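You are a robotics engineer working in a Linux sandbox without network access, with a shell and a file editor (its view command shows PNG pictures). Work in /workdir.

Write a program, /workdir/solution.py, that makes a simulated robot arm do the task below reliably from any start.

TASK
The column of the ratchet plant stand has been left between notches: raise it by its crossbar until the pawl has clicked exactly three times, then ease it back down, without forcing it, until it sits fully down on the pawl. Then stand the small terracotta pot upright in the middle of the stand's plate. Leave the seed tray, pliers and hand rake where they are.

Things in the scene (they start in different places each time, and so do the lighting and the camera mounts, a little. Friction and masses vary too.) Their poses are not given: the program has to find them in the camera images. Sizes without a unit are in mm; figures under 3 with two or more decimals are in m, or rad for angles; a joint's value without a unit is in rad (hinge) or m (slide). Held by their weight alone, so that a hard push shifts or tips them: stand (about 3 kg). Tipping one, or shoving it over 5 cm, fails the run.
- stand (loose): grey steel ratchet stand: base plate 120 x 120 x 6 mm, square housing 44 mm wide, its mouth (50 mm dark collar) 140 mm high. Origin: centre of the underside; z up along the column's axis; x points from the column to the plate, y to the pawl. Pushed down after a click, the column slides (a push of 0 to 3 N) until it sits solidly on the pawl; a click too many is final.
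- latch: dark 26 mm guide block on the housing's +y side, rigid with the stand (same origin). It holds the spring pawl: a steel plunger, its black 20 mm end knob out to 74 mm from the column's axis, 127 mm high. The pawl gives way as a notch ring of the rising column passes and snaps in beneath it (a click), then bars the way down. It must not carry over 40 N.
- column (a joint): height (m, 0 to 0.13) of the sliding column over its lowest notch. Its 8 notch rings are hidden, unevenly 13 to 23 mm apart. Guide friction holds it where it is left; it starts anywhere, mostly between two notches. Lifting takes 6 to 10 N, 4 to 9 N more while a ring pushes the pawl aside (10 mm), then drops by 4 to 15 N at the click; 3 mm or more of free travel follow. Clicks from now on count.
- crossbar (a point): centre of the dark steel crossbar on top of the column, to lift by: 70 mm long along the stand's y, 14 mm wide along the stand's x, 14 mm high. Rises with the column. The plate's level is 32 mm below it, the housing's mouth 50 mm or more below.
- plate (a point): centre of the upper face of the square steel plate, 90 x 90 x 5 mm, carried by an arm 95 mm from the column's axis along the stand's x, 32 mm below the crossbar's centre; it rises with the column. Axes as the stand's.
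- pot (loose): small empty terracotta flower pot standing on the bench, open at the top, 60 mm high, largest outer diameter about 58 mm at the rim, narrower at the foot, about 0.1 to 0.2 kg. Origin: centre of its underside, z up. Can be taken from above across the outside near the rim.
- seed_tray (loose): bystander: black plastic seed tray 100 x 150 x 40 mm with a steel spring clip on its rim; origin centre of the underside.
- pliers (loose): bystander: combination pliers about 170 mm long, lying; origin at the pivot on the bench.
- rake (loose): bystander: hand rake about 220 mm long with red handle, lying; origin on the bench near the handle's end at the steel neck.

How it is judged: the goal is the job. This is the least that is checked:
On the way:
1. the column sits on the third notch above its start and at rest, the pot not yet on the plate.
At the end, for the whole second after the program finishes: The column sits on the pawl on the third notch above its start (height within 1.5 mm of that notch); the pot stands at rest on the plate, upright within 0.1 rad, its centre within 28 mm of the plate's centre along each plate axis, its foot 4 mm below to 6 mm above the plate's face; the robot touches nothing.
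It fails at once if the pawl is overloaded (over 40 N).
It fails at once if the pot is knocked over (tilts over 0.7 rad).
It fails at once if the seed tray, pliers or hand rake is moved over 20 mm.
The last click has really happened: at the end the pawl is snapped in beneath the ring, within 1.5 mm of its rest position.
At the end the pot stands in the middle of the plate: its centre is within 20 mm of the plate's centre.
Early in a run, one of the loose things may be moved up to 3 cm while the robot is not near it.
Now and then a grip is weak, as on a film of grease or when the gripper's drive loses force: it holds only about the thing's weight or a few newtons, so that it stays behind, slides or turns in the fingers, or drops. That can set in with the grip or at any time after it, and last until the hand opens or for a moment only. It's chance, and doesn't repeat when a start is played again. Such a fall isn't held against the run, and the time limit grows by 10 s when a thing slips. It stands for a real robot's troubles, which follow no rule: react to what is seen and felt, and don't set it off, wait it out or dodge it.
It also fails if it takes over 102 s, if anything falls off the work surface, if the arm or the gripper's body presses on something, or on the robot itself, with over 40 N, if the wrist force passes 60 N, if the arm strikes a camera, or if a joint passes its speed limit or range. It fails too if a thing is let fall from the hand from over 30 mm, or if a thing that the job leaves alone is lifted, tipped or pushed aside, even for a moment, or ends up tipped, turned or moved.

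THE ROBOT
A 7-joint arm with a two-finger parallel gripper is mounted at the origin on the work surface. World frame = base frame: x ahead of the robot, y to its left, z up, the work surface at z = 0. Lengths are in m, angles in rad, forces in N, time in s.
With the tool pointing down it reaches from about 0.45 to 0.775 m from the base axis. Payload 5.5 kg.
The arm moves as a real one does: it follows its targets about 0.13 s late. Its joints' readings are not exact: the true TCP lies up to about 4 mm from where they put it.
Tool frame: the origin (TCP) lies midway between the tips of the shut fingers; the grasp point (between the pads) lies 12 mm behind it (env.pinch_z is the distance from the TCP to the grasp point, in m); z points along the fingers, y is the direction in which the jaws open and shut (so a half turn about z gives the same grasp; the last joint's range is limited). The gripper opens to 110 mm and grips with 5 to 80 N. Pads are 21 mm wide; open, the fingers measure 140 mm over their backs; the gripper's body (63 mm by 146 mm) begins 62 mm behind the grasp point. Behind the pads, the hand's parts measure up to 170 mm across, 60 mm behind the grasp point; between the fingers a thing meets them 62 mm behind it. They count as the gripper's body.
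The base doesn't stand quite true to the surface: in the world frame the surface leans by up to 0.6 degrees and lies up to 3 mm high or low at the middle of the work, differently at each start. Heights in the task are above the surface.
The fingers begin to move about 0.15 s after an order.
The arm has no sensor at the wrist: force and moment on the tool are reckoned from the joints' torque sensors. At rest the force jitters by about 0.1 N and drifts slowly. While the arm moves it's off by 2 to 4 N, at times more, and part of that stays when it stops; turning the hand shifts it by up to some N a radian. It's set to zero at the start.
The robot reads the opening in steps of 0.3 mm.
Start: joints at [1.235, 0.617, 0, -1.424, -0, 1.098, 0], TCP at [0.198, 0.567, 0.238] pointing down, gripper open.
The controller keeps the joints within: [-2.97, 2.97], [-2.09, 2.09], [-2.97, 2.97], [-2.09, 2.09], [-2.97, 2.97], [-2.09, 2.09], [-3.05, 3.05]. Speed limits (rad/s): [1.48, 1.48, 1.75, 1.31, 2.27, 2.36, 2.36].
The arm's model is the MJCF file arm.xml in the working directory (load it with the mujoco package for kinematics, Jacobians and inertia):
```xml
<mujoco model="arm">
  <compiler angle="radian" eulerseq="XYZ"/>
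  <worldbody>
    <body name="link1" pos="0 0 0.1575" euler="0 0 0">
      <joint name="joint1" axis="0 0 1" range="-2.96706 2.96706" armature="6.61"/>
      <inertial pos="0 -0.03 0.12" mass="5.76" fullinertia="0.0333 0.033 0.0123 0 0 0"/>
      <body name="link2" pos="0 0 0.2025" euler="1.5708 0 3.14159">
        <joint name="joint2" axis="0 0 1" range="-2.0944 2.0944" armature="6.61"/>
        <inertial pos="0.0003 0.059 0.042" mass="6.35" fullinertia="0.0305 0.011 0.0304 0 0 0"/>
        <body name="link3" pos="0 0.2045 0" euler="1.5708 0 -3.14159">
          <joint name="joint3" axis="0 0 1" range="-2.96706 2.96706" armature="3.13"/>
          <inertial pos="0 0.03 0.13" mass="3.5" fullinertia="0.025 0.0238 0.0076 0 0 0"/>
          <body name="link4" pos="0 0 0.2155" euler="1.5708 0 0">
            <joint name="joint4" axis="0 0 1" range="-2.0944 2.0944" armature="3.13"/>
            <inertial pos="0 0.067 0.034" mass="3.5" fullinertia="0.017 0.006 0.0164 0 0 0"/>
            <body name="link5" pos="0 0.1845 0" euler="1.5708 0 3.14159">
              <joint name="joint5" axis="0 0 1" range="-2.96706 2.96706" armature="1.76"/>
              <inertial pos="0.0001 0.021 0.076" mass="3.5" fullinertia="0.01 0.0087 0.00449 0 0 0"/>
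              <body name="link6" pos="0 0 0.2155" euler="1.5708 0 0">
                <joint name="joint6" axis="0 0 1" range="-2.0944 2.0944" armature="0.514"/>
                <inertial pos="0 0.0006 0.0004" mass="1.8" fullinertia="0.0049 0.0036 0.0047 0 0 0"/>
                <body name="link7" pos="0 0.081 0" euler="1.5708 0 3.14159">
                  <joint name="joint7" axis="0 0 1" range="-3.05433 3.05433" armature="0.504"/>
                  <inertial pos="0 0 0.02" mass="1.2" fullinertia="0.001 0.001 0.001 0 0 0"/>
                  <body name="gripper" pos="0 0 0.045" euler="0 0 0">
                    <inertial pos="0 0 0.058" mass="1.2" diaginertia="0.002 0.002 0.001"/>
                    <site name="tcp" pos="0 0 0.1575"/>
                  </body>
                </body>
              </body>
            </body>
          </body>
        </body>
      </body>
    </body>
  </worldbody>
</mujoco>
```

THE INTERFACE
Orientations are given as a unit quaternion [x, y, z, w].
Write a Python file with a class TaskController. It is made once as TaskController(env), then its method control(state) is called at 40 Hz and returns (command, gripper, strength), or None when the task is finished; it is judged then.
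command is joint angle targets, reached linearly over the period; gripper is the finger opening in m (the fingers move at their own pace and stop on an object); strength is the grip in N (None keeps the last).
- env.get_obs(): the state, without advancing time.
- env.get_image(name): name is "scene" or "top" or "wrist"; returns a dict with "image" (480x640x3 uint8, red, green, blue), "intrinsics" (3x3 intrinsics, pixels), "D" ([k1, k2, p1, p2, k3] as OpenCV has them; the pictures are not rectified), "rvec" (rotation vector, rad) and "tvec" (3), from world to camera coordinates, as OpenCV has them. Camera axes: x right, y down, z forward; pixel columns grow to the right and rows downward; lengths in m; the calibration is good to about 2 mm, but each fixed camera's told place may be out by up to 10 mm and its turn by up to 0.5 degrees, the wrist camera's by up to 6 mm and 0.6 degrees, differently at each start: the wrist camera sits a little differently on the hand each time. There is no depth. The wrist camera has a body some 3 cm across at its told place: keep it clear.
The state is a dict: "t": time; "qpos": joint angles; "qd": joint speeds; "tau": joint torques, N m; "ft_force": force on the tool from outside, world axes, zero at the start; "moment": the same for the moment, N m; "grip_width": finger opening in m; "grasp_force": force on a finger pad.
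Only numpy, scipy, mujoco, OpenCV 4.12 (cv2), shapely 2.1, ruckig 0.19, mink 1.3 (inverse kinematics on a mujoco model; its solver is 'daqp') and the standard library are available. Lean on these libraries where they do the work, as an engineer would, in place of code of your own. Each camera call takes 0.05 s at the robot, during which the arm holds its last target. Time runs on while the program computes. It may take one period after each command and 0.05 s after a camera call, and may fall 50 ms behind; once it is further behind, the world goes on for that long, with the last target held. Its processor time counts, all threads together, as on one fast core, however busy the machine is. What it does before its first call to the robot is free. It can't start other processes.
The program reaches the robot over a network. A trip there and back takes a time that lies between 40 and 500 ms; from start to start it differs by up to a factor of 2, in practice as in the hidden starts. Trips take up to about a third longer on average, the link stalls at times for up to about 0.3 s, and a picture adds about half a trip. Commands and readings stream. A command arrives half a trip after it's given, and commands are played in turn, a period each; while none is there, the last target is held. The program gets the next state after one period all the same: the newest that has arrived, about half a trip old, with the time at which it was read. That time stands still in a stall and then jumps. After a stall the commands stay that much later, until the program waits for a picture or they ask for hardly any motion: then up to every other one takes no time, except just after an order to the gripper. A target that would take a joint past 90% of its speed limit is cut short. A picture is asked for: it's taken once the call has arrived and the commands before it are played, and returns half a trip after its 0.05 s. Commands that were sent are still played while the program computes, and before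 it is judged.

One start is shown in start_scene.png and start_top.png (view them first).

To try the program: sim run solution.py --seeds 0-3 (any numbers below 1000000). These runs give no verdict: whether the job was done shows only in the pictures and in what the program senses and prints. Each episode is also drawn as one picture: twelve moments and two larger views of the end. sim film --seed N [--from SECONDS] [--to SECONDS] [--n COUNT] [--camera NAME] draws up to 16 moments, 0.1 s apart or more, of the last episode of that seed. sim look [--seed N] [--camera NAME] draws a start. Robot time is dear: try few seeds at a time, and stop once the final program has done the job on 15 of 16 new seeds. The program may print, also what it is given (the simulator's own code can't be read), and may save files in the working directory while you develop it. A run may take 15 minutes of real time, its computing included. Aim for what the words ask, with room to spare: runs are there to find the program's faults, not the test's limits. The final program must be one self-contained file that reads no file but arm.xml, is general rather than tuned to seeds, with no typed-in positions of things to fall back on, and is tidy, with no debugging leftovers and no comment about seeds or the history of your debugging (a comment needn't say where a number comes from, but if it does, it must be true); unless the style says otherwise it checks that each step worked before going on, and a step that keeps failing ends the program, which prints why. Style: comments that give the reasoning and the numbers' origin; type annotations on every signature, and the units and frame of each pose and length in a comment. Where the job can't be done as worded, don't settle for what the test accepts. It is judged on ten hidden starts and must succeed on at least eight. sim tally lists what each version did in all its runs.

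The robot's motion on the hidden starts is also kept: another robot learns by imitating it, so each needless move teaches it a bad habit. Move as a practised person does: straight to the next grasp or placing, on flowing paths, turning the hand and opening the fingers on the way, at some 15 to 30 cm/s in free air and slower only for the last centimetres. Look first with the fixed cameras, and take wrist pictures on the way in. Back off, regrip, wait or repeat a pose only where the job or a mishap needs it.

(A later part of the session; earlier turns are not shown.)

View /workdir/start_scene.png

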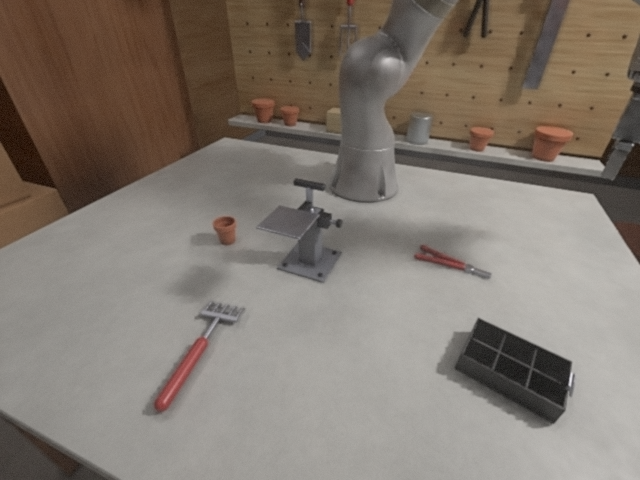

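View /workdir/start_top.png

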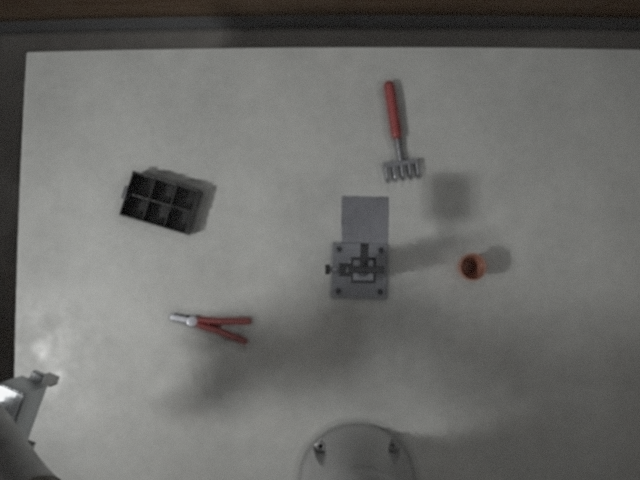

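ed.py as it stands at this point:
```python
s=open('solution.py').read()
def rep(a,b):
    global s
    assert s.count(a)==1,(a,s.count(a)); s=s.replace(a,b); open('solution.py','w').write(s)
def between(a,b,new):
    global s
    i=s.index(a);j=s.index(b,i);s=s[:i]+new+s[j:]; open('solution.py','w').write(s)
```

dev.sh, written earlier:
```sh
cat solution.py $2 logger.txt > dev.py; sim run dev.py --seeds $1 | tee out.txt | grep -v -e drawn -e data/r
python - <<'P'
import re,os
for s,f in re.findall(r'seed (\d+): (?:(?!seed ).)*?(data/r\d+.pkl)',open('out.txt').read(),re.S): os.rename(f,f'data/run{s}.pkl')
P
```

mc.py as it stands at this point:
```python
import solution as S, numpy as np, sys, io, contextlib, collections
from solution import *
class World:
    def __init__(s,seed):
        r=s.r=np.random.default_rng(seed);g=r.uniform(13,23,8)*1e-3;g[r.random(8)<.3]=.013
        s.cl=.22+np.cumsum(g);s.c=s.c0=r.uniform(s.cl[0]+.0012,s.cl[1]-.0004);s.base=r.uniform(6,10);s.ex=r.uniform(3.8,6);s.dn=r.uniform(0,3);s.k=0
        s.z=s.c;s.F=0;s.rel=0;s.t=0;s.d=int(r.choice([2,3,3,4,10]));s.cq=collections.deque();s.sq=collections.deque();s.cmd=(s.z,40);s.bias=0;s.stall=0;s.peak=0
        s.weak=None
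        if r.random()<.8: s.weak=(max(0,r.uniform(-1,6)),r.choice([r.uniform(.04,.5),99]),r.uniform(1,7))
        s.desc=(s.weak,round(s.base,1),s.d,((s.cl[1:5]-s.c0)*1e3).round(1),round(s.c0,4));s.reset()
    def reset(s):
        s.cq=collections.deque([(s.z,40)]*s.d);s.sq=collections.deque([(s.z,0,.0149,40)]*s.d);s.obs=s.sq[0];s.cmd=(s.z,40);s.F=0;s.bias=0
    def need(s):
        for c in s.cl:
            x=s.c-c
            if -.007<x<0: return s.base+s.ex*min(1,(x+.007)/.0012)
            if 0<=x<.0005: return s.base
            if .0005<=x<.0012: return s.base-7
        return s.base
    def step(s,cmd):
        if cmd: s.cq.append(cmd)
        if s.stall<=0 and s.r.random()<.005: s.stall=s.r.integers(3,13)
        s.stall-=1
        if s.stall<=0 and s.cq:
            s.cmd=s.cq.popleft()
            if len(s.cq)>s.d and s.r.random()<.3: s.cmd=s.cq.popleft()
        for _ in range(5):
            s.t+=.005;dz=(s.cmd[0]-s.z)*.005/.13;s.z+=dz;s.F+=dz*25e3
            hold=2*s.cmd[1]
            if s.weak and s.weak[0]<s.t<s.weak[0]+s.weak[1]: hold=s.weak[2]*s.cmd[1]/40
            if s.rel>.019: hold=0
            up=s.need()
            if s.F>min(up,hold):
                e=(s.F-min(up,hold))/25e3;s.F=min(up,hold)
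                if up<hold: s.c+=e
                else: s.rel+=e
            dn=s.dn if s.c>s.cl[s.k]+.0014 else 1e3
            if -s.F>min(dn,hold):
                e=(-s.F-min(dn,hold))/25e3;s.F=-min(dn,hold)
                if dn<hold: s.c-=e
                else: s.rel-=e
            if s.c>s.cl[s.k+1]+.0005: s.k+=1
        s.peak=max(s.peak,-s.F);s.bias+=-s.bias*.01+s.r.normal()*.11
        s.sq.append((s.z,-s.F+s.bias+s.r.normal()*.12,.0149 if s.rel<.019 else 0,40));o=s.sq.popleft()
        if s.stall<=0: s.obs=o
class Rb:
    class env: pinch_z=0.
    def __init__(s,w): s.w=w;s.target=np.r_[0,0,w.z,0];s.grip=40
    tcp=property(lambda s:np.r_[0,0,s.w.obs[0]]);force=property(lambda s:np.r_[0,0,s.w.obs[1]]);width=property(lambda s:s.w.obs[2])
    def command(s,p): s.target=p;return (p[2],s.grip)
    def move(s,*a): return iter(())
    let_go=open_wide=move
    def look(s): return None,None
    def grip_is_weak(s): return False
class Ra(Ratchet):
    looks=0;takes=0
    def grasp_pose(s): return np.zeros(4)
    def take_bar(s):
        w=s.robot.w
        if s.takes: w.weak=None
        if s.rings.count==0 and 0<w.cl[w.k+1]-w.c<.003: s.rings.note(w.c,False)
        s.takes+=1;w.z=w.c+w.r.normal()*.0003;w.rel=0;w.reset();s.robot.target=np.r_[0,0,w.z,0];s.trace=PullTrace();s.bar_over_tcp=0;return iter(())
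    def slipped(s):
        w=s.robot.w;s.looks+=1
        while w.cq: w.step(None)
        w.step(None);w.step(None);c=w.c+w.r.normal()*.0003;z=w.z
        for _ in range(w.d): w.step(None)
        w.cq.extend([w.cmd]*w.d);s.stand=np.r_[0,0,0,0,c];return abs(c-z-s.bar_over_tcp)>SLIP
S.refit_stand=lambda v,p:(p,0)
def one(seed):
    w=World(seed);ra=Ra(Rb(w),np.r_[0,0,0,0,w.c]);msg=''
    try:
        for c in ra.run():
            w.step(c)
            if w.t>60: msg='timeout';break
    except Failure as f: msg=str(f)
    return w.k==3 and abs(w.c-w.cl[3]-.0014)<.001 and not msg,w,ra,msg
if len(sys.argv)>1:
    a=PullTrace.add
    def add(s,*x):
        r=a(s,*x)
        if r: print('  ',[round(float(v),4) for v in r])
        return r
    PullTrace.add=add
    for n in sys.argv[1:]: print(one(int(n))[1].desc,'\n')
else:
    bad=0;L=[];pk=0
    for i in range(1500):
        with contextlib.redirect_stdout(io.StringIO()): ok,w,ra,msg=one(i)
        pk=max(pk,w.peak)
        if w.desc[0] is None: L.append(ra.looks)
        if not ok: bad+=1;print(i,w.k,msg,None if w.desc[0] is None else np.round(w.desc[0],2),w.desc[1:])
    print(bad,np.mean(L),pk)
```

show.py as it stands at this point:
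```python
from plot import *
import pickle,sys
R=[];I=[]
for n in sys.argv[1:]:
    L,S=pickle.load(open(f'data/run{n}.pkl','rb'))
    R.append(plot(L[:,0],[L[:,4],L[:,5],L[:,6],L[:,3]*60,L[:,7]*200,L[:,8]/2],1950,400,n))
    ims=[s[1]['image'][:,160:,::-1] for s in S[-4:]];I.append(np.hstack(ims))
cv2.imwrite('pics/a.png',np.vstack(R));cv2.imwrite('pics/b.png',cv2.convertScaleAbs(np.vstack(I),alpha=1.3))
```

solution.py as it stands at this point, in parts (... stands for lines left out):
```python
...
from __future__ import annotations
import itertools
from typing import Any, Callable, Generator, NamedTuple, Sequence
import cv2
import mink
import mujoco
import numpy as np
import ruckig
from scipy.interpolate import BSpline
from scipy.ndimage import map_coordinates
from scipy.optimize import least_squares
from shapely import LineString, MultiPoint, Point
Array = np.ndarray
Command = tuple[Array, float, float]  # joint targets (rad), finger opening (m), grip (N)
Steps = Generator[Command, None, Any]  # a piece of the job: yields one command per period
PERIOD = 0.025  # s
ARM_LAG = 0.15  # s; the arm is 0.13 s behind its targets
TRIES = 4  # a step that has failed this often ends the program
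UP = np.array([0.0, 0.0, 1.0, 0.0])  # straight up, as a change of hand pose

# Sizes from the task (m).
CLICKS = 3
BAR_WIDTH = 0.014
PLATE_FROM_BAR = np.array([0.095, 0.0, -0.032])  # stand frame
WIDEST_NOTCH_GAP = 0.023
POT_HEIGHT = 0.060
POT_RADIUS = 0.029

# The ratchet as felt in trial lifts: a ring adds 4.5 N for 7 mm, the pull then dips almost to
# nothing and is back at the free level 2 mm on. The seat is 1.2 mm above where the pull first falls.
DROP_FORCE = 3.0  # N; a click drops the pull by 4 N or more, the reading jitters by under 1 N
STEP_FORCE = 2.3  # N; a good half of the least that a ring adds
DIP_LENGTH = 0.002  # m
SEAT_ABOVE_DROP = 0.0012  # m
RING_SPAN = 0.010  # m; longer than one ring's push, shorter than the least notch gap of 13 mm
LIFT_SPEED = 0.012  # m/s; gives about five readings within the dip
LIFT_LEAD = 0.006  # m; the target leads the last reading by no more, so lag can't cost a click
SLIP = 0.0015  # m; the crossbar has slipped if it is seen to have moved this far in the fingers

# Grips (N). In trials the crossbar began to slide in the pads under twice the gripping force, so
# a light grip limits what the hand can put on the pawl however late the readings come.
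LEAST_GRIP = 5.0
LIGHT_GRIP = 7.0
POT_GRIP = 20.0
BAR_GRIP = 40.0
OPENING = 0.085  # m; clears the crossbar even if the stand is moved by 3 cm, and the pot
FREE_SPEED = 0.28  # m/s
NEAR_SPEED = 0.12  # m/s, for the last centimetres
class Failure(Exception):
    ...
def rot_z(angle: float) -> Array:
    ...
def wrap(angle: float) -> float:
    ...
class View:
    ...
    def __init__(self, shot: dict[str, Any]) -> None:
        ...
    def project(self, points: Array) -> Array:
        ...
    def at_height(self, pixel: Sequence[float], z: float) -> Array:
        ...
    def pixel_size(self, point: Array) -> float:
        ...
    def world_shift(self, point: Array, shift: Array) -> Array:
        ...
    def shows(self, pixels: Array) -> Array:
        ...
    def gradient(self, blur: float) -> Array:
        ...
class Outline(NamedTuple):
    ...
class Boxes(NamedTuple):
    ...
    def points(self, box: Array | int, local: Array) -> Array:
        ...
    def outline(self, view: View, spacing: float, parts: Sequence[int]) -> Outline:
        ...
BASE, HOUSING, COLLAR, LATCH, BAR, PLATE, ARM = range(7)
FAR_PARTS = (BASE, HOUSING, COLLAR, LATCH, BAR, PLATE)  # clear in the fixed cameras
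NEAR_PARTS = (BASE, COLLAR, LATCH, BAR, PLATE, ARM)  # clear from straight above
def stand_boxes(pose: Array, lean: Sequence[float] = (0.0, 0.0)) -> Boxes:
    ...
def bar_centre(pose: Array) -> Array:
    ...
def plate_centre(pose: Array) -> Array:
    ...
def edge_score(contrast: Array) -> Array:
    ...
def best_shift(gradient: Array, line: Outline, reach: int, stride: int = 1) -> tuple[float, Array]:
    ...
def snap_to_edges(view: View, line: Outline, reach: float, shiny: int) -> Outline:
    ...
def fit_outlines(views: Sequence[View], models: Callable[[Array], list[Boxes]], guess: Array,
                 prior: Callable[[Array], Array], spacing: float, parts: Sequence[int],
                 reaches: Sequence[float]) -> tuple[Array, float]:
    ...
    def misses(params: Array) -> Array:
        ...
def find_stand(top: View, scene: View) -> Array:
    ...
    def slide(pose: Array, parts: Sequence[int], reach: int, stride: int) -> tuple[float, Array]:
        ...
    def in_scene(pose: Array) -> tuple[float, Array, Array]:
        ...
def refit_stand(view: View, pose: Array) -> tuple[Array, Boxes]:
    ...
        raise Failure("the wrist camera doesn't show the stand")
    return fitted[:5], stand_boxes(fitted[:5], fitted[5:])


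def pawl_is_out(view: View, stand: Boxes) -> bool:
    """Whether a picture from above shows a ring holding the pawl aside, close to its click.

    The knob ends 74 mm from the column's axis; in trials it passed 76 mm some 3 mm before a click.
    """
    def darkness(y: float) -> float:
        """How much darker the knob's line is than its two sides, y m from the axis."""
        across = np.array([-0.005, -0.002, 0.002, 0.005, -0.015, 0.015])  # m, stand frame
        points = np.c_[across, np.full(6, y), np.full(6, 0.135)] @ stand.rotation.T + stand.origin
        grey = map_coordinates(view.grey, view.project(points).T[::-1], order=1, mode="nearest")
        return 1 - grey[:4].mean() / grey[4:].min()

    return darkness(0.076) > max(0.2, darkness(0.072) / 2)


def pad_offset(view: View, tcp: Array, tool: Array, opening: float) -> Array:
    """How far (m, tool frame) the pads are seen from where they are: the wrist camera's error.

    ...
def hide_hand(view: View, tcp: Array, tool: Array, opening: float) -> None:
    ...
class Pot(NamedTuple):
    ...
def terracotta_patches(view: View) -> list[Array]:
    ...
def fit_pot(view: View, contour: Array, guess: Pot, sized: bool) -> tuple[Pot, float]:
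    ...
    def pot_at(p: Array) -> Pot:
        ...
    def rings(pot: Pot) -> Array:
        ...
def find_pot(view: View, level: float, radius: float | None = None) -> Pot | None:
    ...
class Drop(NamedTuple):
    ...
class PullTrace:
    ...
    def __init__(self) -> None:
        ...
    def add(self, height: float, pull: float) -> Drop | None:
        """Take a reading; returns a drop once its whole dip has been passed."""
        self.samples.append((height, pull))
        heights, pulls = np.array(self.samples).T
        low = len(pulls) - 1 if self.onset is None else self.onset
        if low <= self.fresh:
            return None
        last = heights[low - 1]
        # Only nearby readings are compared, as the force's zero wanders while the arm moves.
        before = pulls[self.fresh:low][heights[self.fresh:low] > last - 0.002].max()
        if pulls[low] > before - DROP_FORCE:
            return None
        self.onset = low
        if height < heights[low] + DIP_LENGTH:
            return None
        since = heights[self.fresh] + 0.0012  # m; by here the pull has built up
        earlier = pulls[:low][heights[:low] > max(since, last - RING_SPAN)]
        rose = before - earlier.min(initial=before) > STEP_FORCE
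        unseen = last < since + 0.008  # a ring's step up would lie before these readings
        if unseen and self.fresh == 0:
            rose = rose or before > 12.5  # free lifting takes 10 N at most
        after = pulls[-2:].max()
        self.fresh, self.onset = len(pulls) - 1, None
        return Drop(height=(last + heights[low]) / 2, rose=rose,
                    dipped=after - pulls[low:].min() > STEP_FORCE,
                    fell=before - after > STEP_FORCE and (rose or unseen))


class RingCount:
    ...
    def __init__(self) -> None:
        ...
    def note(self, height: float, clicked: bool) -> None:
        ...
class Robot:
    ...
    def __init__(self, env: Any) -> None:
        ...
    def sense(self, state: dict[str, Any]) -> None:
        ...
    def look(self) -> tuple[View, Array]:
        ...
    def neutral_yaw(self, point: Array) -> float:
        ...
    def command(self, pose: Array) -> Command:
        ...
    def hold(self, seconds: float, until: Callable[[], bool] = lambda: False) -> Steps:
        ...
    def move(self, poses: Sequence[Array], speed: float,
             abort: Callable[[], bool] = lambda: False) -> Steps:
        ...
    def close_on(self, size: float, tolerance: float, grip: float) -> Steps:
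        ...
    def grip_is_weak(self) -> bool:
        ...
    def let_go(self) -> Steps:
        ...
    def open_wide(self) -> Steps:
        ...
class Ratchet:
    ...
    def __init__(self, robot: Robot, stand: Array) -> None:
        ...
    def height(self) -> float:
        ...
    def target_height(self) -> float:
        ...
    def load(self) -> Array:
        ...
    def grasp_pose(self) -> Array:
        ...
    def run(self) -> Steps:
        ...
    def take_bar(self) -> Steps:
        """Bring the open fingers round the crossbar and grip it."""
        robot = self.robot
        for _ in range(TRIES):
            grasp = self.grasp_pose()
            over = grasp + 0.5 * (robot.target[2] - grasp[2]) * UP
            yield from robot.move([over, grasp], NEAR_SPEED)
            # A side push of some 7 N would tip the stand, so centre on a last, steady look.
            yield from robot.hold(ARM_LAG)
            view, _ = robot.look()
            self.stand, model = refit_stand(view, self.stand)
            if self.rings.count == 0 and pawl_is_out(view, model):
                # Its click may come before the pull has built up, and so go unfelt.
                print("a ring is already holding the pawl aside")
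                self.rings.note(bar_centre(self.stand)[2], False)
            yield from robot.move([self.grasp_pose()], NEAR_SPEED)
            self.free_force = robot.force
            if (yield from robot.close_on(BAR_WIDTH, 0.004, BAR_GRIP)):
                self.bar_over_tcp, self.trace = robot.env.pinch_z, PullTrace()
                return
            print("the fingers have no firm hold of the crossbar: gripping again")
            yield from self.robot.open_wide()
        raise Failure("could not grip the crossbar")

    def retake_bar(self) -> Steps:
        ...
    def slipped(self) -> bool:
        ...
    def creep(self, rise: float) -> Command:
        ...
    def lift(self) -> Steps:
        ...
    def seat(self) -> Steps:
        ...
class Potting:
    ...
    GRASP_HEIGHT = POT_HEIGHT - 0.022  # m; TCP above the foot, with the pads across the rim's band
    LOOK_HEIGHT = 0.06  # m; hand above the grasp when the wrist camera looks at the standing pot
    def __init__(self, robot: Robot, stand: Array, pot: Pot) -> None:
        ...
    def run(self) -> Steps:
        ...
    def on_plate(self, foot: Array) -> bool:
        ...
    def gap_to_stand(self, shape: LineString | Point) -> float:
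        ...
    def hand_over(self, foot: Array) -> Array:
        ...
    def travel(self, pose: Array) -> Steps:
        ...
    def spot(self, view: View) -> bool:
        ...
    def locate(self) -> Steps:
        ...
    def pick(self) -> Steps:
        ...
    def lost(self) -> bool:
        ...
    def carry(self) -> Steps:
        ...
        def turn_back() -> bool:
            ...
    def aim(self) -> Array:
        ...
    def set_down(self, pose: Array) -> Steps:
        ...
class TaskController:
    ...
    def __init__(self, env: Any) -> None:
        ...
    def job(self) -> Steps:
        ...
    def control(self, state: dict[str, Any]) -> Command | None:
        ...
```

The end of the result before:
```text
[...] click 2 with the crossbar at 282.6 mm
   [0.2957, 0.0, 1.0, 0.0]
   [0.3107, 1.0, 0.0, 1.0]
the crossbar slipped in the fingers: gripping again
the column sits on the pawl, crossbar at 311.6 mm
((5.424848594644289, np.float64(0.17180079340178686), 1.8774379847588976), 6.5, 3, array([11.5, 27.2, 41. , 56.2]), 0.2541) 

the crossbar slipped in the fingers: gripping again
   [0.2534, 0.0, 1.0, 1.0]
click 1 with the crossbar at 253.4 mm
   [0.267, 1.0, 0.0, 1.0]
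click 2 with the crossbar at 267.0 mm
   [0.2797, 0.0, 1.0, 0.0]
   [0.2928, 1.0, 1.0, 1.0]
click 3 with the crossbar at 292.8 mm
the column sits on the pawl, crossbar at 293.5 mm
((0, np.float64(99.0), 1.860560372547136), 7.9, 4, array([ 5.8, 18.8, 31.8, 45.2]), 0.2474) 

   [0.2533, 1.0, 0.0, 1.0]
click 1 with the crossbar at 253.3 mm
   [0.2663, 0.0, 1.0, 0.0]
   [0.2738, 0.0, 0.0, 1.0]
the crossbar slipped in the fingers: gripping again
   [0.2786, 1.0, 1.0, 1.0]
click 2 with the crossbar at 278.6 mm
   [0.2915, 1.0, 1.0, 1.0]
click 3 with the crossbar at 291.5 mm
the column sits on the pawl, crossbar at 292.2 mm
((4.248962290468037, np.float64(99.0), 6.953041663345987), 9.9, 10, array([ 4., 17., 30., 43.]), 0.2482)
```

```bash
cd /workdir; python - <<'E'
from ed import *
between("        since = heights[self.fresh]","        return Drop(",'''        taut = heights[0] + 0.0012  # m; by here the pull has built up
        earlier = pulls[:low][heights[:low] > max(taut, last - RING_SPAN)]
        # A grip that began on a ring shows no step up, but free lifting takes 10 N at most.
        early = last < heights[0] + RING_SPAN
        rose = before - earlier.min(initial=before) > STEP_FORCE or (early and before > 12.5)
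        after = pulls[-2:].max()
        # Fill in the dip, or it would pass for free travel before the next drop.
        self.samples[low:] = zip(heights[low:], pulls[low:].clip(after))
        self.fresh, self.onset = len(pulls) - 1, None
''')
rep("(rose or unseen)","(rose or early)")
rep("darkness(0.076) >","darkness(0.0755) >")
rep("in trials it passed 76 mm some 3 mm before a click","in trials it was 1.5 mm further out when the\n    click was 3 to 4 mm away")
E
sed -i 's/w.c<.003:/w.c<.0035:/' mc.py
python mc.py | tee o.txt; python mc.py $(head -n -1 o.txt | cut -d' ' -f1) | grep -v "came down"
```

```text
176 4  [ 0.6  99.    5.74] (7.3, 3, array([ 4.3, 26.6, 48.3, 61.3]), 0.2432)
209 4  [0.53 0.36 5.61] (6.4, 3, array([ 4.3, 24.2, 37.3, 50.3]), 0.2475)
281 4  [1.62 0.31 2.59] (8.4, 3, array([ 8.8, 21.8, 39.6, 56.2]), 0.2463)
573 5 the column rises but no click is felt [3.3  0.11 3.74] (9.5, 10, array([ 7.6, 20.6, 34.1, 47.1]), 0.2496)
903 4  [ 0.72 99.    5.05] (6.8, 3, array([ 5.7, 24.5, 37.5, 59.9]), 0.2485)
1050 4 the column rises but no click is felt None (6.1, 3, array([ 8.3, 21.3, 35.1, 51.1]), 0.2377)
1078 3 the column rises but no click is felt None (8.0, 10, array([ 8.3, 22.5, 39.3, 56.9]), 0.2482)
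1233 4  [3.96 0.12 1.01] (9.9, 10, array([ 5.5, 19.8, 32.8, 55.3]), 0.2522)
1387 3 the column rises but no click is felt [1.   0.29 1.44] (9.5, 10, array([10.5, 24.6, 39.4, 59.8]), 0.2375)
1460 4 the column rises but no click is felt [ 2.93 99.    6.43] (8.0, 10, array([ 5.6, 24.2, 37.2, 53.6]), 0.2478)
1478 4  [0.45 0.28 1.38] (6.1, 3, array([ 3.8, 20.1, 37. , 50.2]), 0.2422)
11 0.11072664359861592 14.0
   [0.2483, 0.0, 0.0, 1.0]
the crossbar slipped in the fingers: gripping again
   [0.2489, 0.0, 1.0, 0.0]
   [0.2708, 1.0, 1.0, 1.0]
click 1 with the crossbar at 270.8 mm
   [0.2924, 1.0, 1.0, 1.0]
click 2 with the crossbar at 292.4 mm
   [0.3056, 1.0, 1.0, 1.0]
click 3 with the crossbar at 305.6 mm
the column sits on the pawl, crossbar at 306.1 mm
((0.6042266368339431, np.float64(99.0), 5.742465696512643), 7.3, 3, array([ 4.3, 26.6, 48.3, 61.3]), 0.2432) 

   [0.2514, 0.0, 0.0, 1.0]
the crossbar slipped in the fingers: gripping again
   [0.272, 1.0, 1.0, 1.0]
click 1 with the crossbar at 272.0 mm
   [0.2852, 1.0, 1.0, 1.0]
click 2 with the crossbar at 285.2 mm
   [0.2982, 1.0, 1.0, 1.0]
click 3 with the crossbar at 298.2 mm
the column sits on the pawl, crossbar at 298.9 mm
((0.5277892658065475, np.float64(0.3605769099614554), 5.614664499833859), 6.4, 3, array([ 4.3, 24.2, 37.3, 50.3]), 0.2475) 

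   [0.256, 1.0, 1.0, 1.0]
click 1 with the crossbar at 256.0 mm
   [0.2631, 0.0, 1.0, 0.0]
the crossbar slipped in the fingers: gripping again
   [0.2688, 0.0, 1.0, 0.0]
   [0.2864, 1.0, 1.0, 1.0]
click 2 with the crossbar at 286.4 mm
   [0.3029, 1.0, 1.0, 1.0]
click 3 with the crossbar at 302.9 mm
the column sits on the pawl, crossbar at 303.5 mm
((1.6212875272631373, np.float64(0.30552910992092314), 2.5879386500708526), 8.4, 3, array([ 8.8, 21.8, 39.6, 56.2]), 0.2463) 

   [0.2579, 1.0, 1.0, 1.0]
click 1 with the crossbar at 257.9 mm
   [0.2708, 1.0, 1.0, 1.0]
click 2 with the crossbar at 270.8 mm
   [0.2771, 0.0, 1.0, 0.0]
the crossbar slipped in the fingers: gripping again
   [0.2845, 0.0, 1.0, 0.0]
   [0.2971, 0.0, 1.0, 0.0]
((3.30396179890083, np.float64(0.10737168389157284), 3.744420148981028), 9.5, 10, array([ 7.6, 20.6, 34.1, 47.1]), 0.2496) 

   [0.2548, 0.0, 0.0, 1.0]
the crossbar slipped in the fingers: gripping again
   [0.255, 0.0, 1.0, 0.0]
   [0.2736, 1.0, 1.0, 1.0]
click 1 with the crossbar at 273.6 mm
   [0.2866, 1.0, 1.0, 1.0]
click 2 with the crossbar at 286.6 mm
   [0.3088, 1.0, 1.0, 1.0]
click 3 with the crossbar at 308.8 mm
the column sits on the pawl, crossbar at 309.5 mm
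((0.7228622907707729, np.float64(99.0), 5.045574971616558), 6.8, 3, array([ 5.7, 24.5, 37.5, 59.9]), 0.2485) 

   [0.2466, 1.0, 1.0, 1.0]
click 1 with the crossbar at 246.6 mm
   [0.2599, 1.0, 0.0, 1.0]
click 2 with the crossbar at 259.9 mm
   [0.2735, 0.0, 1.0, 0.0]
(None, 6.1, 3, array([ 8.3, 21.3, 35.1, 51.1]), 0.2377) 

   [0.2571, 1.0, 0.0, 1.0]
click 1 with the crossbar at 257.1 mm
   [0.2705, 0.0, 1.0, 0.0]
(None, 8.0, 10, array([ 8.3, 22.5, 39.3, 56.9]), 0.2482) 

   [0.2587, 1.0, 0.0, 1.0]
click 1 with the crossbar at 258.7 mm
   [0.2725, 0.0, 1.0, 0.0]
   [0.2773, 0.0, 1.0, 0.0]
   [0.2847, 1.0, 1.0, 1.0]
click 2 with the crossbar at 284.7 mm
   [0.309, 1.0, 1.0, 1.0]
click 3 with the crossbar at 309.0 mm
the column sits on the pawl, crossbar at 309.5 mm
((3.9606166915603813, np.float64(0.11743103132778382), 1.0140236256549195), 9.9, 10, array([ 5.5, 19.8, 32.8, 55.3]), 0.2522) 

   [0.2442, 1.0, 0.0, 1.0]
the crossbar slipped in the fingers: gripping again
   [0.2484, 0.0, 1.0, 0.0]
   [0.2622, 0.0, 1.0, 0.0]
((1.0000445812866725, np.float64(0.285637991992319), 1.436672505642318), 9.5, 10, array([10.5, 24.6, 39.4, 59.8]), 0.2375) 

   [0.2531, 0.0, 1.0, 1.0]
click 1 with the crossbar at 253.1 mm
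   [0.2718, 1.0, 0.0, 1.0]
the crossbar slipped in the fingers: gripping again
   [0.2725, 0.0, 1.0, 0.0]
   [0.2854, 0.0, 1.0, 0.0]
((2.9313052121006025, np.float64(99.0), 6.429802914061785), 8.0, 10, array([ 5.6, 24.2, 37.2, 53.6]), 0.2478) 

   [0.2455, 0.0, 0.0, 1.0]
the crossbar slipped in the fingers: gripping again
   [0.2472, 0.0, 1.0, 0.0]
   [0.2634, 1.0, 1.0, 1.0]
click 1 with the crossbar at 263.4 mm
   [0.2802, 1.0, 1.0, 1.0]
click 2 with the crossbar at 280.2 mm
   [0.2931, 1.0, 1.0, 1.0]
click 3 with the crossbar at 293.1 mm
the column sits on the pawl, crossbar at 293.9 mm
((0.4532350666226239, np.float64(0.2787101227310644), 1.3841477466582461), 6.1, 3, array([ 3.8, 20.1, 37. , 50.2]), 0.2422)
```

```bash
cd /workdir; sed "s/if r: print('  ',\[round(float(v),4) for v in r\])/if r: print('  ',[round(float(v),4) for v in r],'\\\\n',' '.join('%.1f:%.1f'%(h*1e3,p) for h,p in s.samples[-50:]))/" mc.py > mc2.py; python mc2.py 1050 1078 281
```

```text
   [0.2466, 1.0, 1.0, 1.0] 
 237.9:-0.0 237.9:-0.0 237.9:-0.0 237.9:-0.4 237.9:-0.6 237.9:-0.5 238.0:1.0 238.1:3.1 238.2:5.7 238.4:5.5 238.6:5.6 238.8:5.4 239.0:5.3 239.2:5.6 239.5:5.3 239.7:6.2 240.0:6.8 240.3:7.8 240.6:8.6 240.8:9.1 241.1:9.3 241.4:8.8 241.7:8.8 242.0:8.9 242.3:8.8 242.6:9.2 242.9:9.1 243.2:9.2 243.5:9.1 243.8:9.4 244.1:9.3 244.4:9.9 244.7:9.6 245.0:9.4 245.3:9.6 245.6:9.5 245.9:9.5 246.2:9.7 246.5:9.6 246.8:5.3 247.1:5.3 247.4:5.3 247.7:5.3 248.0:5.5 248.3:5.5 248.6:5.3 248.9:5.3
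click 1 with the crossbar at 246.6 mm
   [0.2599, 1.0, 0.0, 1.0] 
 250.6:5.4 250.9:5.2 251.2:5.4 251.5:5.4 251.8:5.7 252.1:5.5 252.4:5.5 252.7:6.4 253.0:7.3 253.3:7.8 253.6:8.8 253.9:9.5 254.2:9.5 254.5:9.3 254.8:9.2 255.1:9.2 255.1:9.2 255.1:9.2 255.1:9.2 256.3:9.3 256.5:9.1 256.7:9.2 256.9:9.1 257.1:9.3 257.4:9.3 257.8:8.8 258.2:8.9 258.5:9.1 258.9:9.2 258.9:9.2 258.9:9.2 258.9:9.2 258.9:9.2 258.9:9.2 258.9:9.2 258.9:9.2 258.9:9.2 260.9:5.2 261.0:5.2 261.0:5.2 261.1:5.2 261.3:5.2 261.4:5.2 261.6:5.2 261.9:5.2 262.1:5.3 262.3:5.2 262.6:5.2 262.8:5.2 263.1:5.2
click 2 with the crossbar at 259.9 mm
   [0.2735, 0.0, 1.0, 0.0] 
 258.9:9.2 258.9:9.2 260.9:5.2 261.0:5.2 261.0:5.2 261.1:5.2 261.3:5.2 261.4:5.2 261.6:5.2 261.9:5.2 262.1:5.3 262.3:5.2 262.6:5.2 262.8:5.2 263.1:5.2 267.6:9.5 267.7:9.9 267.9:10.1 268.0:9.7 268.1:9.9 268.1:9.8 268.2:10.0 268.4:9.6 268.6:9.9 268.8:10.2 269.0:10.3 269.2:10.0 269.4:10.0 269.7:10.0 270.0:9.7 270.2:9.9 270.5:10.0 270.8:9.8 271.1:10.2 271.3:10.2 271.6:10.3 271.9:10.6 272.2:10.3 272.5:10.4 272.8:10.5 273.1:10.5 273.4:10.5 273.7:6.3 274.0:6.0 274.3:6.0 274.6:6.1 274.9:6.0 275.2:6.0 275.5:6.0 275.8:6.0
(None, 6.1, 3, array([ 8.3, 21.3, 35.1, 51.1]), 0.2377) 

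   [0.2571, 1.0, 0.0, 1.0] 
 248.6:8.3 248.9:8.3 249.1:8.4 249.4:8.6 249.7:9.8 249.9:10.7 250.2:11.8 250.5:12.5 250.8:12.9 251.1:12.8 251.3:13.0 251.6:13.1 251.9:12.9 252.2:13.0 252.5:13.2 252.7:13.4 252.9:13.2 253.0:13.4 253.2:13.1 253.4:13.1 253.6:12.8 253.8:12.7 254.0:12.6 254.2:12.9 254.4:12.8 254.6:12.6 254.9:13.0 255.1:12.9 255.3:12.8 255.6:12.8 255.9:12.7 256.1:12.4 256.4:12.6 256.4:12.6 256.4:12.6 256.4:12.6 256.4:12.6 257.7:7.8 258.0:7.5 258.2:7.8 258.4:7.4 258.6:7.4 258.8:7.4 259.0:7.6 259.1:7.5 259.2:7.4 259.3:7.4 259.4:7.4 259.6:7.4 259.7:7.4
click 1 with the crossbar at 257.1 mm
   [0.2705, 0.0, 1.0, 0.0] 
 265.4:12.4 265.5:12.5 265.5:12.6 265.5:12.1 265.5:12.0 265.5:12.1 265.5:12.0 265.5:11.9 265.5:11.7 265.5:11.7 265.5:11.7 265.5:11.7 265.5:11.7 265.5:11.7 265.5:11.7 265.5:11.7 266.0:12.2 266.2:12.2 266.4:12.2 266.6:12.1 266.7:11.9 266.8:12.1 266.9:12.1 267.0:11.9 267.1:12.1 267.1:12.4 267.2:12.4 267.4:12.3 267.5:12.1 267.7:12.1 268.0:12.2 268.2:12.2 268.5:12.3 268.8:12.1 269.1:12.0 269.5:12.4 269.9:12.1 270.2:12.0 270.4:12.3 270.7:7.3 270.9:7.0 271.2:7.0 271.5:7.0 271.7:7.3 271.9:7.2 272.1:7.4 272.3:7.0 272.5:7.0 272.6:7.0 272.8:7.0
(None, 8.0, 10, array([ 8.3, 22.5, 39.3, 56.9]), 0.2482) 

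   [0.256, 1.0, 1.0, 1.0] 
 246.7:-0.0 246.7:-0.0 246.7:-0.0 246.7:0.0 246.7:0.1 246.7:-0.1 246.7:1.4 246.8:3.6 247.0:7.1 247.1:8.4 247.3:8.6 247.5:8.6 247.8:8.5 248.0:8.7 248.2:8.6 248.5:8.7 248.8:8.8 249.0:9.0 249.3:9.9 249.6:11.1 249.9:11.9 250.2:12.8 250.5:13.6 250.7:13.4 251.0:13.4 251.3:13.4 251.6:13.3 251.9:13.2 252.2:13.3 252.5:13.2 252.8:13.0 253.1:13.0 253.4:13.2 253.7:13.2 254.0:12.9 254.3:13.0 254.6:13.0 254.9:13.4 255.2:13.3 255.5:13.4 255.8:13.4 256.1:8.6 256.4:8.4 256.7:8.4 257.0:8.4 257.3:8.5 257.6:8.4 257.9:8.4 258.2:8.4
click 1 with the crossbar at 256.0 mm
   [0.2631, 0.0, 1.0, 0.0] 
 254.3:13.0 254.6:13.0 254.9:13.4 255.2:13.3 255.5:13.4 255.8:13.4 256.1:8.6 256.4:8.4 256.7:8.4 257.0:8.4 257.3:8.5 257.6:8.4 257.9:8.4 258.2:8.4 258.5:8.2 258.8:8.5 259.1:8.5 259.4:8.6 259.7:8.3 260.0:8.3 260.3:8.4 260.6:8.2 260.9:8.2 261.2:8.2 261.5:8.2 261.8:8.6 262.1:9.0 262.1:9.0 262.1:9.0 262.1:9.0 262.1:9.0 262.1:9.0 262.1:9.0 262.1:9.0 262.1:9.0 262.1:9.0 262.1:9.0 264.1:13.3 264.2:13.3 264.2:13.3 264.3:13.3 264.4:13.3 264.6:13.3 264.8:13.3 265.0:13.3 265.2:13.3 265.4:13.3 265.7:13.3 265.9:13.3 266.2:13.3
the crossbar slipped in the fingers: gripping again
   [0.2688, 0.0, 1.0, 0.0] 
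 268.5:-0.0 268.5:-0.0 268.5:-0.0 268.5:0.1 268.5:-0.2 268.5:-0.0 268.5:1.5 268.6:3.7 268.8:7.2 268.9:9.1 269.1:9.1 269.3:9.1 269.5:9.1 269.8:9.1 270.0:9.1 270.3:9.1 270.5:9.1 270.8:9.1 271.1:9.1
   [0.2864, 1.0, 1.0, 1.0] 
 274.5:9.7 274.7:10.1 274.9:9.9 275.2:9.9 275.4:9.9 275.7:9.7 275.9:10.0 276.2:10.0 276.5:9.9 276.8:9.6 277.1:10.1 277.3:9.9 277.6:9.8 277.9:9.8 278.2:9.9 278.5:9.7 278.8:9.8 279.1:10.2 279.4:11.0 279.7:11.7 280.0:13.0 280.3:13.9 280.6:14.8 280.9:14.9 281.2:14.8 281.5:15.2 281.8:15.3 282.1:14.8 282.4:14.6 282.7:15.1 283.0:14.9 283.3:15.0 283.6:14.9 283.9:14.6 284.2:14.7 284.5:14.4 284.8:14.6 285.1:14.7 285.4:14.7 285.7:14.6 286.0:14.7 286.3:14.8 286.6:9.9 286.9:9.8 287.2:9.8 287.5:9.8 287.8:9.8 288.1:9.8 288.4:9.8 288.7:9.8
click 2 with the crossbar at 286.4 mm
   [0.3029, 1.0, 1.0, 1.0] 
 290.5:9.6 290.8:9.7 291.1:9.6 291.4:9.6 291.7:9.8 292.0:9.6 292.3:9.8 292.6:9.8 292.9:9.5 293.2:9.6 293.5:9.6 293.8:9.6 294.1:9.5 294.4:9.5 294.7:9.5 295.0:9.6 295.3:9.8 295.6:9.6 295.9:10.5 296.2:11.1 296.5:12.5 296.8:13.0 297.1:14.0 297.4:14.3 297.7:14.1 298.0:14.1 298.3:14.1 298.6:13.9 298.9:13.6 299.2:13.8 299.5:14.0 299.8:14.1 300.1:14.0 300.4:14.0 300.7:13.7 301.0:14.0 301.3:13.9 301.6:13.9 301.9:14.2 302.2:14.0 302.5:13.8 302.8:13.8 303.1:9.4 303.4:9.4 303.7:9.4 304.0:9.4 304.3:9.4 304.6:9.4 304.9:9.4 305.2:9.4
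click 3 with the crossbar at 302.9 mm
the column sits on the pawl, crossbar at 303.5 mm
((1.6212875272631373, np.float64(0.30552910992092314), 2.5879386500708526), 8.4, 3, array([ 8.8, 21.8, 39.6, 56.2]), 0.2463)
```

```bash
cd /workdir; python - <<'E'
from ed import *
rep("max(taut, last - RING_SPAN)","max(taut, last - LEAST_NOTCH_GAP)")
rep("WIDEST_NOTCH_GAP = 0.023","LEAST_NOTCH_GAP, WIDEST_NOTCH_GAP = 0.013, 0.023")
rep("the least notch gap of 13 mm","the least notch gap")
rep("if self.rings.count == 0 and pawl_is_out","if pawl_is_out")
E
sed -i 's/s.rings.count==0 and //' mc.py; python mc.py
cat > inj.txt <<'E'

_TC0=TaskController
_co=Robot.close_on
class TaskController(_TC0):
    """Fault injection for development: mode read from mode.txt."""
    def __init__(s,env):
        super().__init__(env);s.mode=None;s.n=0;s.z0=None;s.done=False
    def control(s,st):
        st=dict(st)
        if s.n and not s.done and s.mode!='potweak': st['grasp_force']=s.robot.grip
        if s.n and not s.done and s.mode=='potweak': st['grasp_force']=5
        c=super().control(st);r=s.robot
        if s.mode is None: s.mode=eval(open('mode.txt').read()).get(int(s.env.shots[1][1]['image'].sum()%100000),'none');print('MODE',s.mode)
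        if c is None or s.done: return c
        q,w,f=c
        if s.n and w>.06: s.done=True;return c
        if s.mode.startswith('bar') and f==BAR_GRIP:
            s.z0=s.z0 or r.target[2];_,at,n,how=s.mode.split()
            if r.target[2]>=s.z0+float(at):
                s.n+=1;s.done=s.n>int(n)
                return (q,.0156,f) if how=='open' else (q,w,5.)
        if s.mode=='potweak' and f==POT_GRIP and r.target[2]>.07: s.n+=1;return q,w,5.
        if s.mode=='potstay' and f==POT_GRIP:
            s.n+=1
            if r.target[2]<.085: return q,.062,f
        return c
E
python - <<'E'
import pickle
k=lambda n:int(pickle.load(open(f'data/run{n}.pkl','rb'))[1][1][1]['image'].sum()%100000)
open('mode.txt','w').write(repr({k(1):'bar .049 999 weak',k(2):'bar .022 999 open',k(3):'potstay',k(4):'potweak'}))
E
bash dev.sh 1-4 inj.txt; python show.py 1 2 3 4
```

View /workdir/pics/a.png

```text
176 4  [ 0.6  99.    5.74] (7.3, 3, array([ 4.3, 26.6, 48.3, 61.3]), 0.2432)
209 4  [0.53 0.36 5.61] (6.4, 3, array([ 4.3, 24.2, 37.3, 50.3]), 0.2475)
281 4  [1.62 0.31 2.59] (8.4, 3, array([ 8.8, 21.8, 39.6, 56.2]), 0.2463)
903 4  [ 0.72 99.    5.05] (6.8, 3, array([ 5.7, 24.5, 37.5, 59.9]), 0.2485)
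1478 4  [0.45 0.28 1.38] (6.1, 3, array([ 3.8, 20.1, 37. , 50.2]), 0.2422)
5 0.09688581314878893 14.0
seed 1: ran (27.94 s, 0.56 s of it while the program computed)
  peaks (forces smoothed over 0.04 s; joint_speed as a share of its limit): {'wrist_N': 14.4, 'joint_speed': 0.4}
  printed:
      [0.78]  [0.75]  pot (array([ 0.5511, -0.2935,  0.    ]), 0.0256)
    MODE bar .049 999 weak
      [0.73]  stand [ 0.4865  0.1113 -0.0049  0.4205  0.2173] bar 0.2124
      [0.66]  stand [ 0.4777  0.0928 -0.0046  0.4176  0.2174] bar 0.2127
    click 1 with the crossbar at 228.7 mm
    click 2 with the crossbar at 251.8 mm
      [0.75]  stand [ 0.4784  0.0932 -0.005   0.4181  0.2648] bar 0.2599
    the crossbar slipped in the fingers: gripping again
      [0.68]  stand [ 0.4785  0.0935 -0.0055  0.4172  0.265 ] bar 0.2595
    click 3 with the crossbar at 264.5 mm
    the column sits on the pawl, crossbar at 265.6 mm
      pot None
      pot (array([ 0.5552, -0.3071, -0.0055]), 0.0286)
      [0.63]  stand [ 0.478   0.0913 -0.0036  0.4193  0.27  ] bar 0.2664
      pot (array([0.5643, 0.1313, 0.2569]), 0.0282)
      pot (array([0.5641, 0.1302, 0.2336]), 0.0283)
    the pot stands 1 mm from the middle of the plate
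    done
seed 2: ran (26.59 s, 0.54 s of it while the program computed)
  peaks (forces smoothed over 0.04 s; joint_speed as a share of its limit): {'wrist_N': 13.93, 'joint_speed': 0.44}
  printed:
      [0.87]  [0.79]  pot (array([ 0.4794, -0.3517,  0.    ]), 0.0276)
    MODE bar .022 999 open
      [0.77]  stand [ 0.4623  0.0123 -0.0044  5.9236  0.2369] bar 0.2325
      [0.74]  stand [ 0.4625  0.0125 -0.0049  5.9236  0.2372] bar 0.2323
    click 1 with the crossbar at 250.1 mm
      [0.76]  stand [ 0.4623  0.0121 -0.0051  5.925   0.261 ] bar 0.2559
    the crossbar slipped in the fingers: gripping again
      [0.75]  stand [ 0.4626  0.012  -0.0051  5.9231  0.2609] bar 0.2557
    click 2 with the crossbar at 263.3 mm
    click 3 with the crossbar at 277.2 mm
    the column sits on the pawl, crossbar at 278.6 mm
      pot None
      pot (array([ 0.4811, -0.324 , -0.0051]), 0.0284)
      [0.64]  stand [ 0.4614  0.0119 -0.004   5.9236  0.2828] bar 0.2788
      pot (array([ 0.5508, -0.0208,  0.2696]), 0.028)
      pot (array([ 0.55  , -0.0228,  0.2466]), 0.0291)
    the pot stands 1 mm from the middle of the plate
    done
seed 3: ran (29.93 s, 0.44 s of it while the program computed)
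  peaks (forces smoothed over 0.04 s; joint_speed as a share of its limit): {'wrist_N': 13.96, 'joint_speed': 0.46}
  printed:
      [0.82]  [0.73]  pot (array([ 0.5118, -0.349 ,  0.    ]), 0.0259)
    MODE potstay
      [0.76]  stand [ 0.4437  0.0047 -0.0077  0.0868  0.2013] bar 0.1936
      [0.76]  stand [ 0.4238  0.0052 -0.0072  0.0868  0.2008] bar 0.1936
    click 1 with the crossbar at 204.3 mm
    click 2 with the crossbar at 225.2 mm
    click 3 with the crossbar at 248.6 mm
    the column sits on the pawl, crossbar at 249.8 mm
      pot None
      pot (array([ 0.508 , -0.338 , -0.0072]), 0.029)
    the pot slid out of the fingers
      pot None
      pot (array([ 0.5072, -0.3397, -0.0072]), 0.0287)
    the pot stands 419 mm from the middle of the plate
      pot None
      pot (array([ 0.5066, -0.3381, -0.0072]), 0.0289)
      [0.66]  stand [ 0.4228  0.0034 -0.0055  0.0814  0.2557] bar 0.2502
      pot (array([0.5174, 0.013 , 0.2406]), 0.0282)
      pot (array([0.5173, 0.0103, 0.2178]), 0.0287)
    the pot stands 1 mm from the middle of the plate
    done
seed 4: ran (30.92 s, 0.46 s of it while the program computed)
  peaks (forces smoothed over 0.04 s; joint_speed as a share of its limit): {'wrist_N': 14.18, 'joint_speed': 0.4}
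  printed:
      [0.76]  [0.78]  pot (array([ 0.5469, -0.333 ,  0.    ]), 0.0261)
    MODE potweak
      [0.80]  stand [ 0.5246  0.0463 -0.0013  5.924   0.237 ] bar 0.2357
      [0.71]  stand [ 0.5153  0.0623 -0.0014  5.9274  0.2373] bar 0.2359
    click 1 with the crossbar at 253.4 mm
    click 2 with the crossbar at 266.3 mm
    click 3 with the crossbar at 280.1 mm
    the column sits on the pawl, crossbar at 281.6 mm
      pot None
      pot (array([ 0.5513, -0.3364, -0.0014]), 0.0286)
    the grip on the pot is failing: putting it back
      pot None
      pot (array([ 0.5501, -0.3359, -0.0014]), 0.0286)
    the pot stands 446 mm from the middle of the plate
      pot None
      pot (array([ 0.5501, -0.3359, -0.0014]), 0.0286)
      [0.70]  stand [0.5141 0.0611 0.0007 5.9284 0.2813] bar 0.2819
      pot (array([0.6035, 0.0297, 0.2724]), 0.0279)
      pot (array([0.6026, 0.0281, 0.2496]), 0.0284)
    the pot stands 1 mm from the middle of the plate
    done
4 run
```

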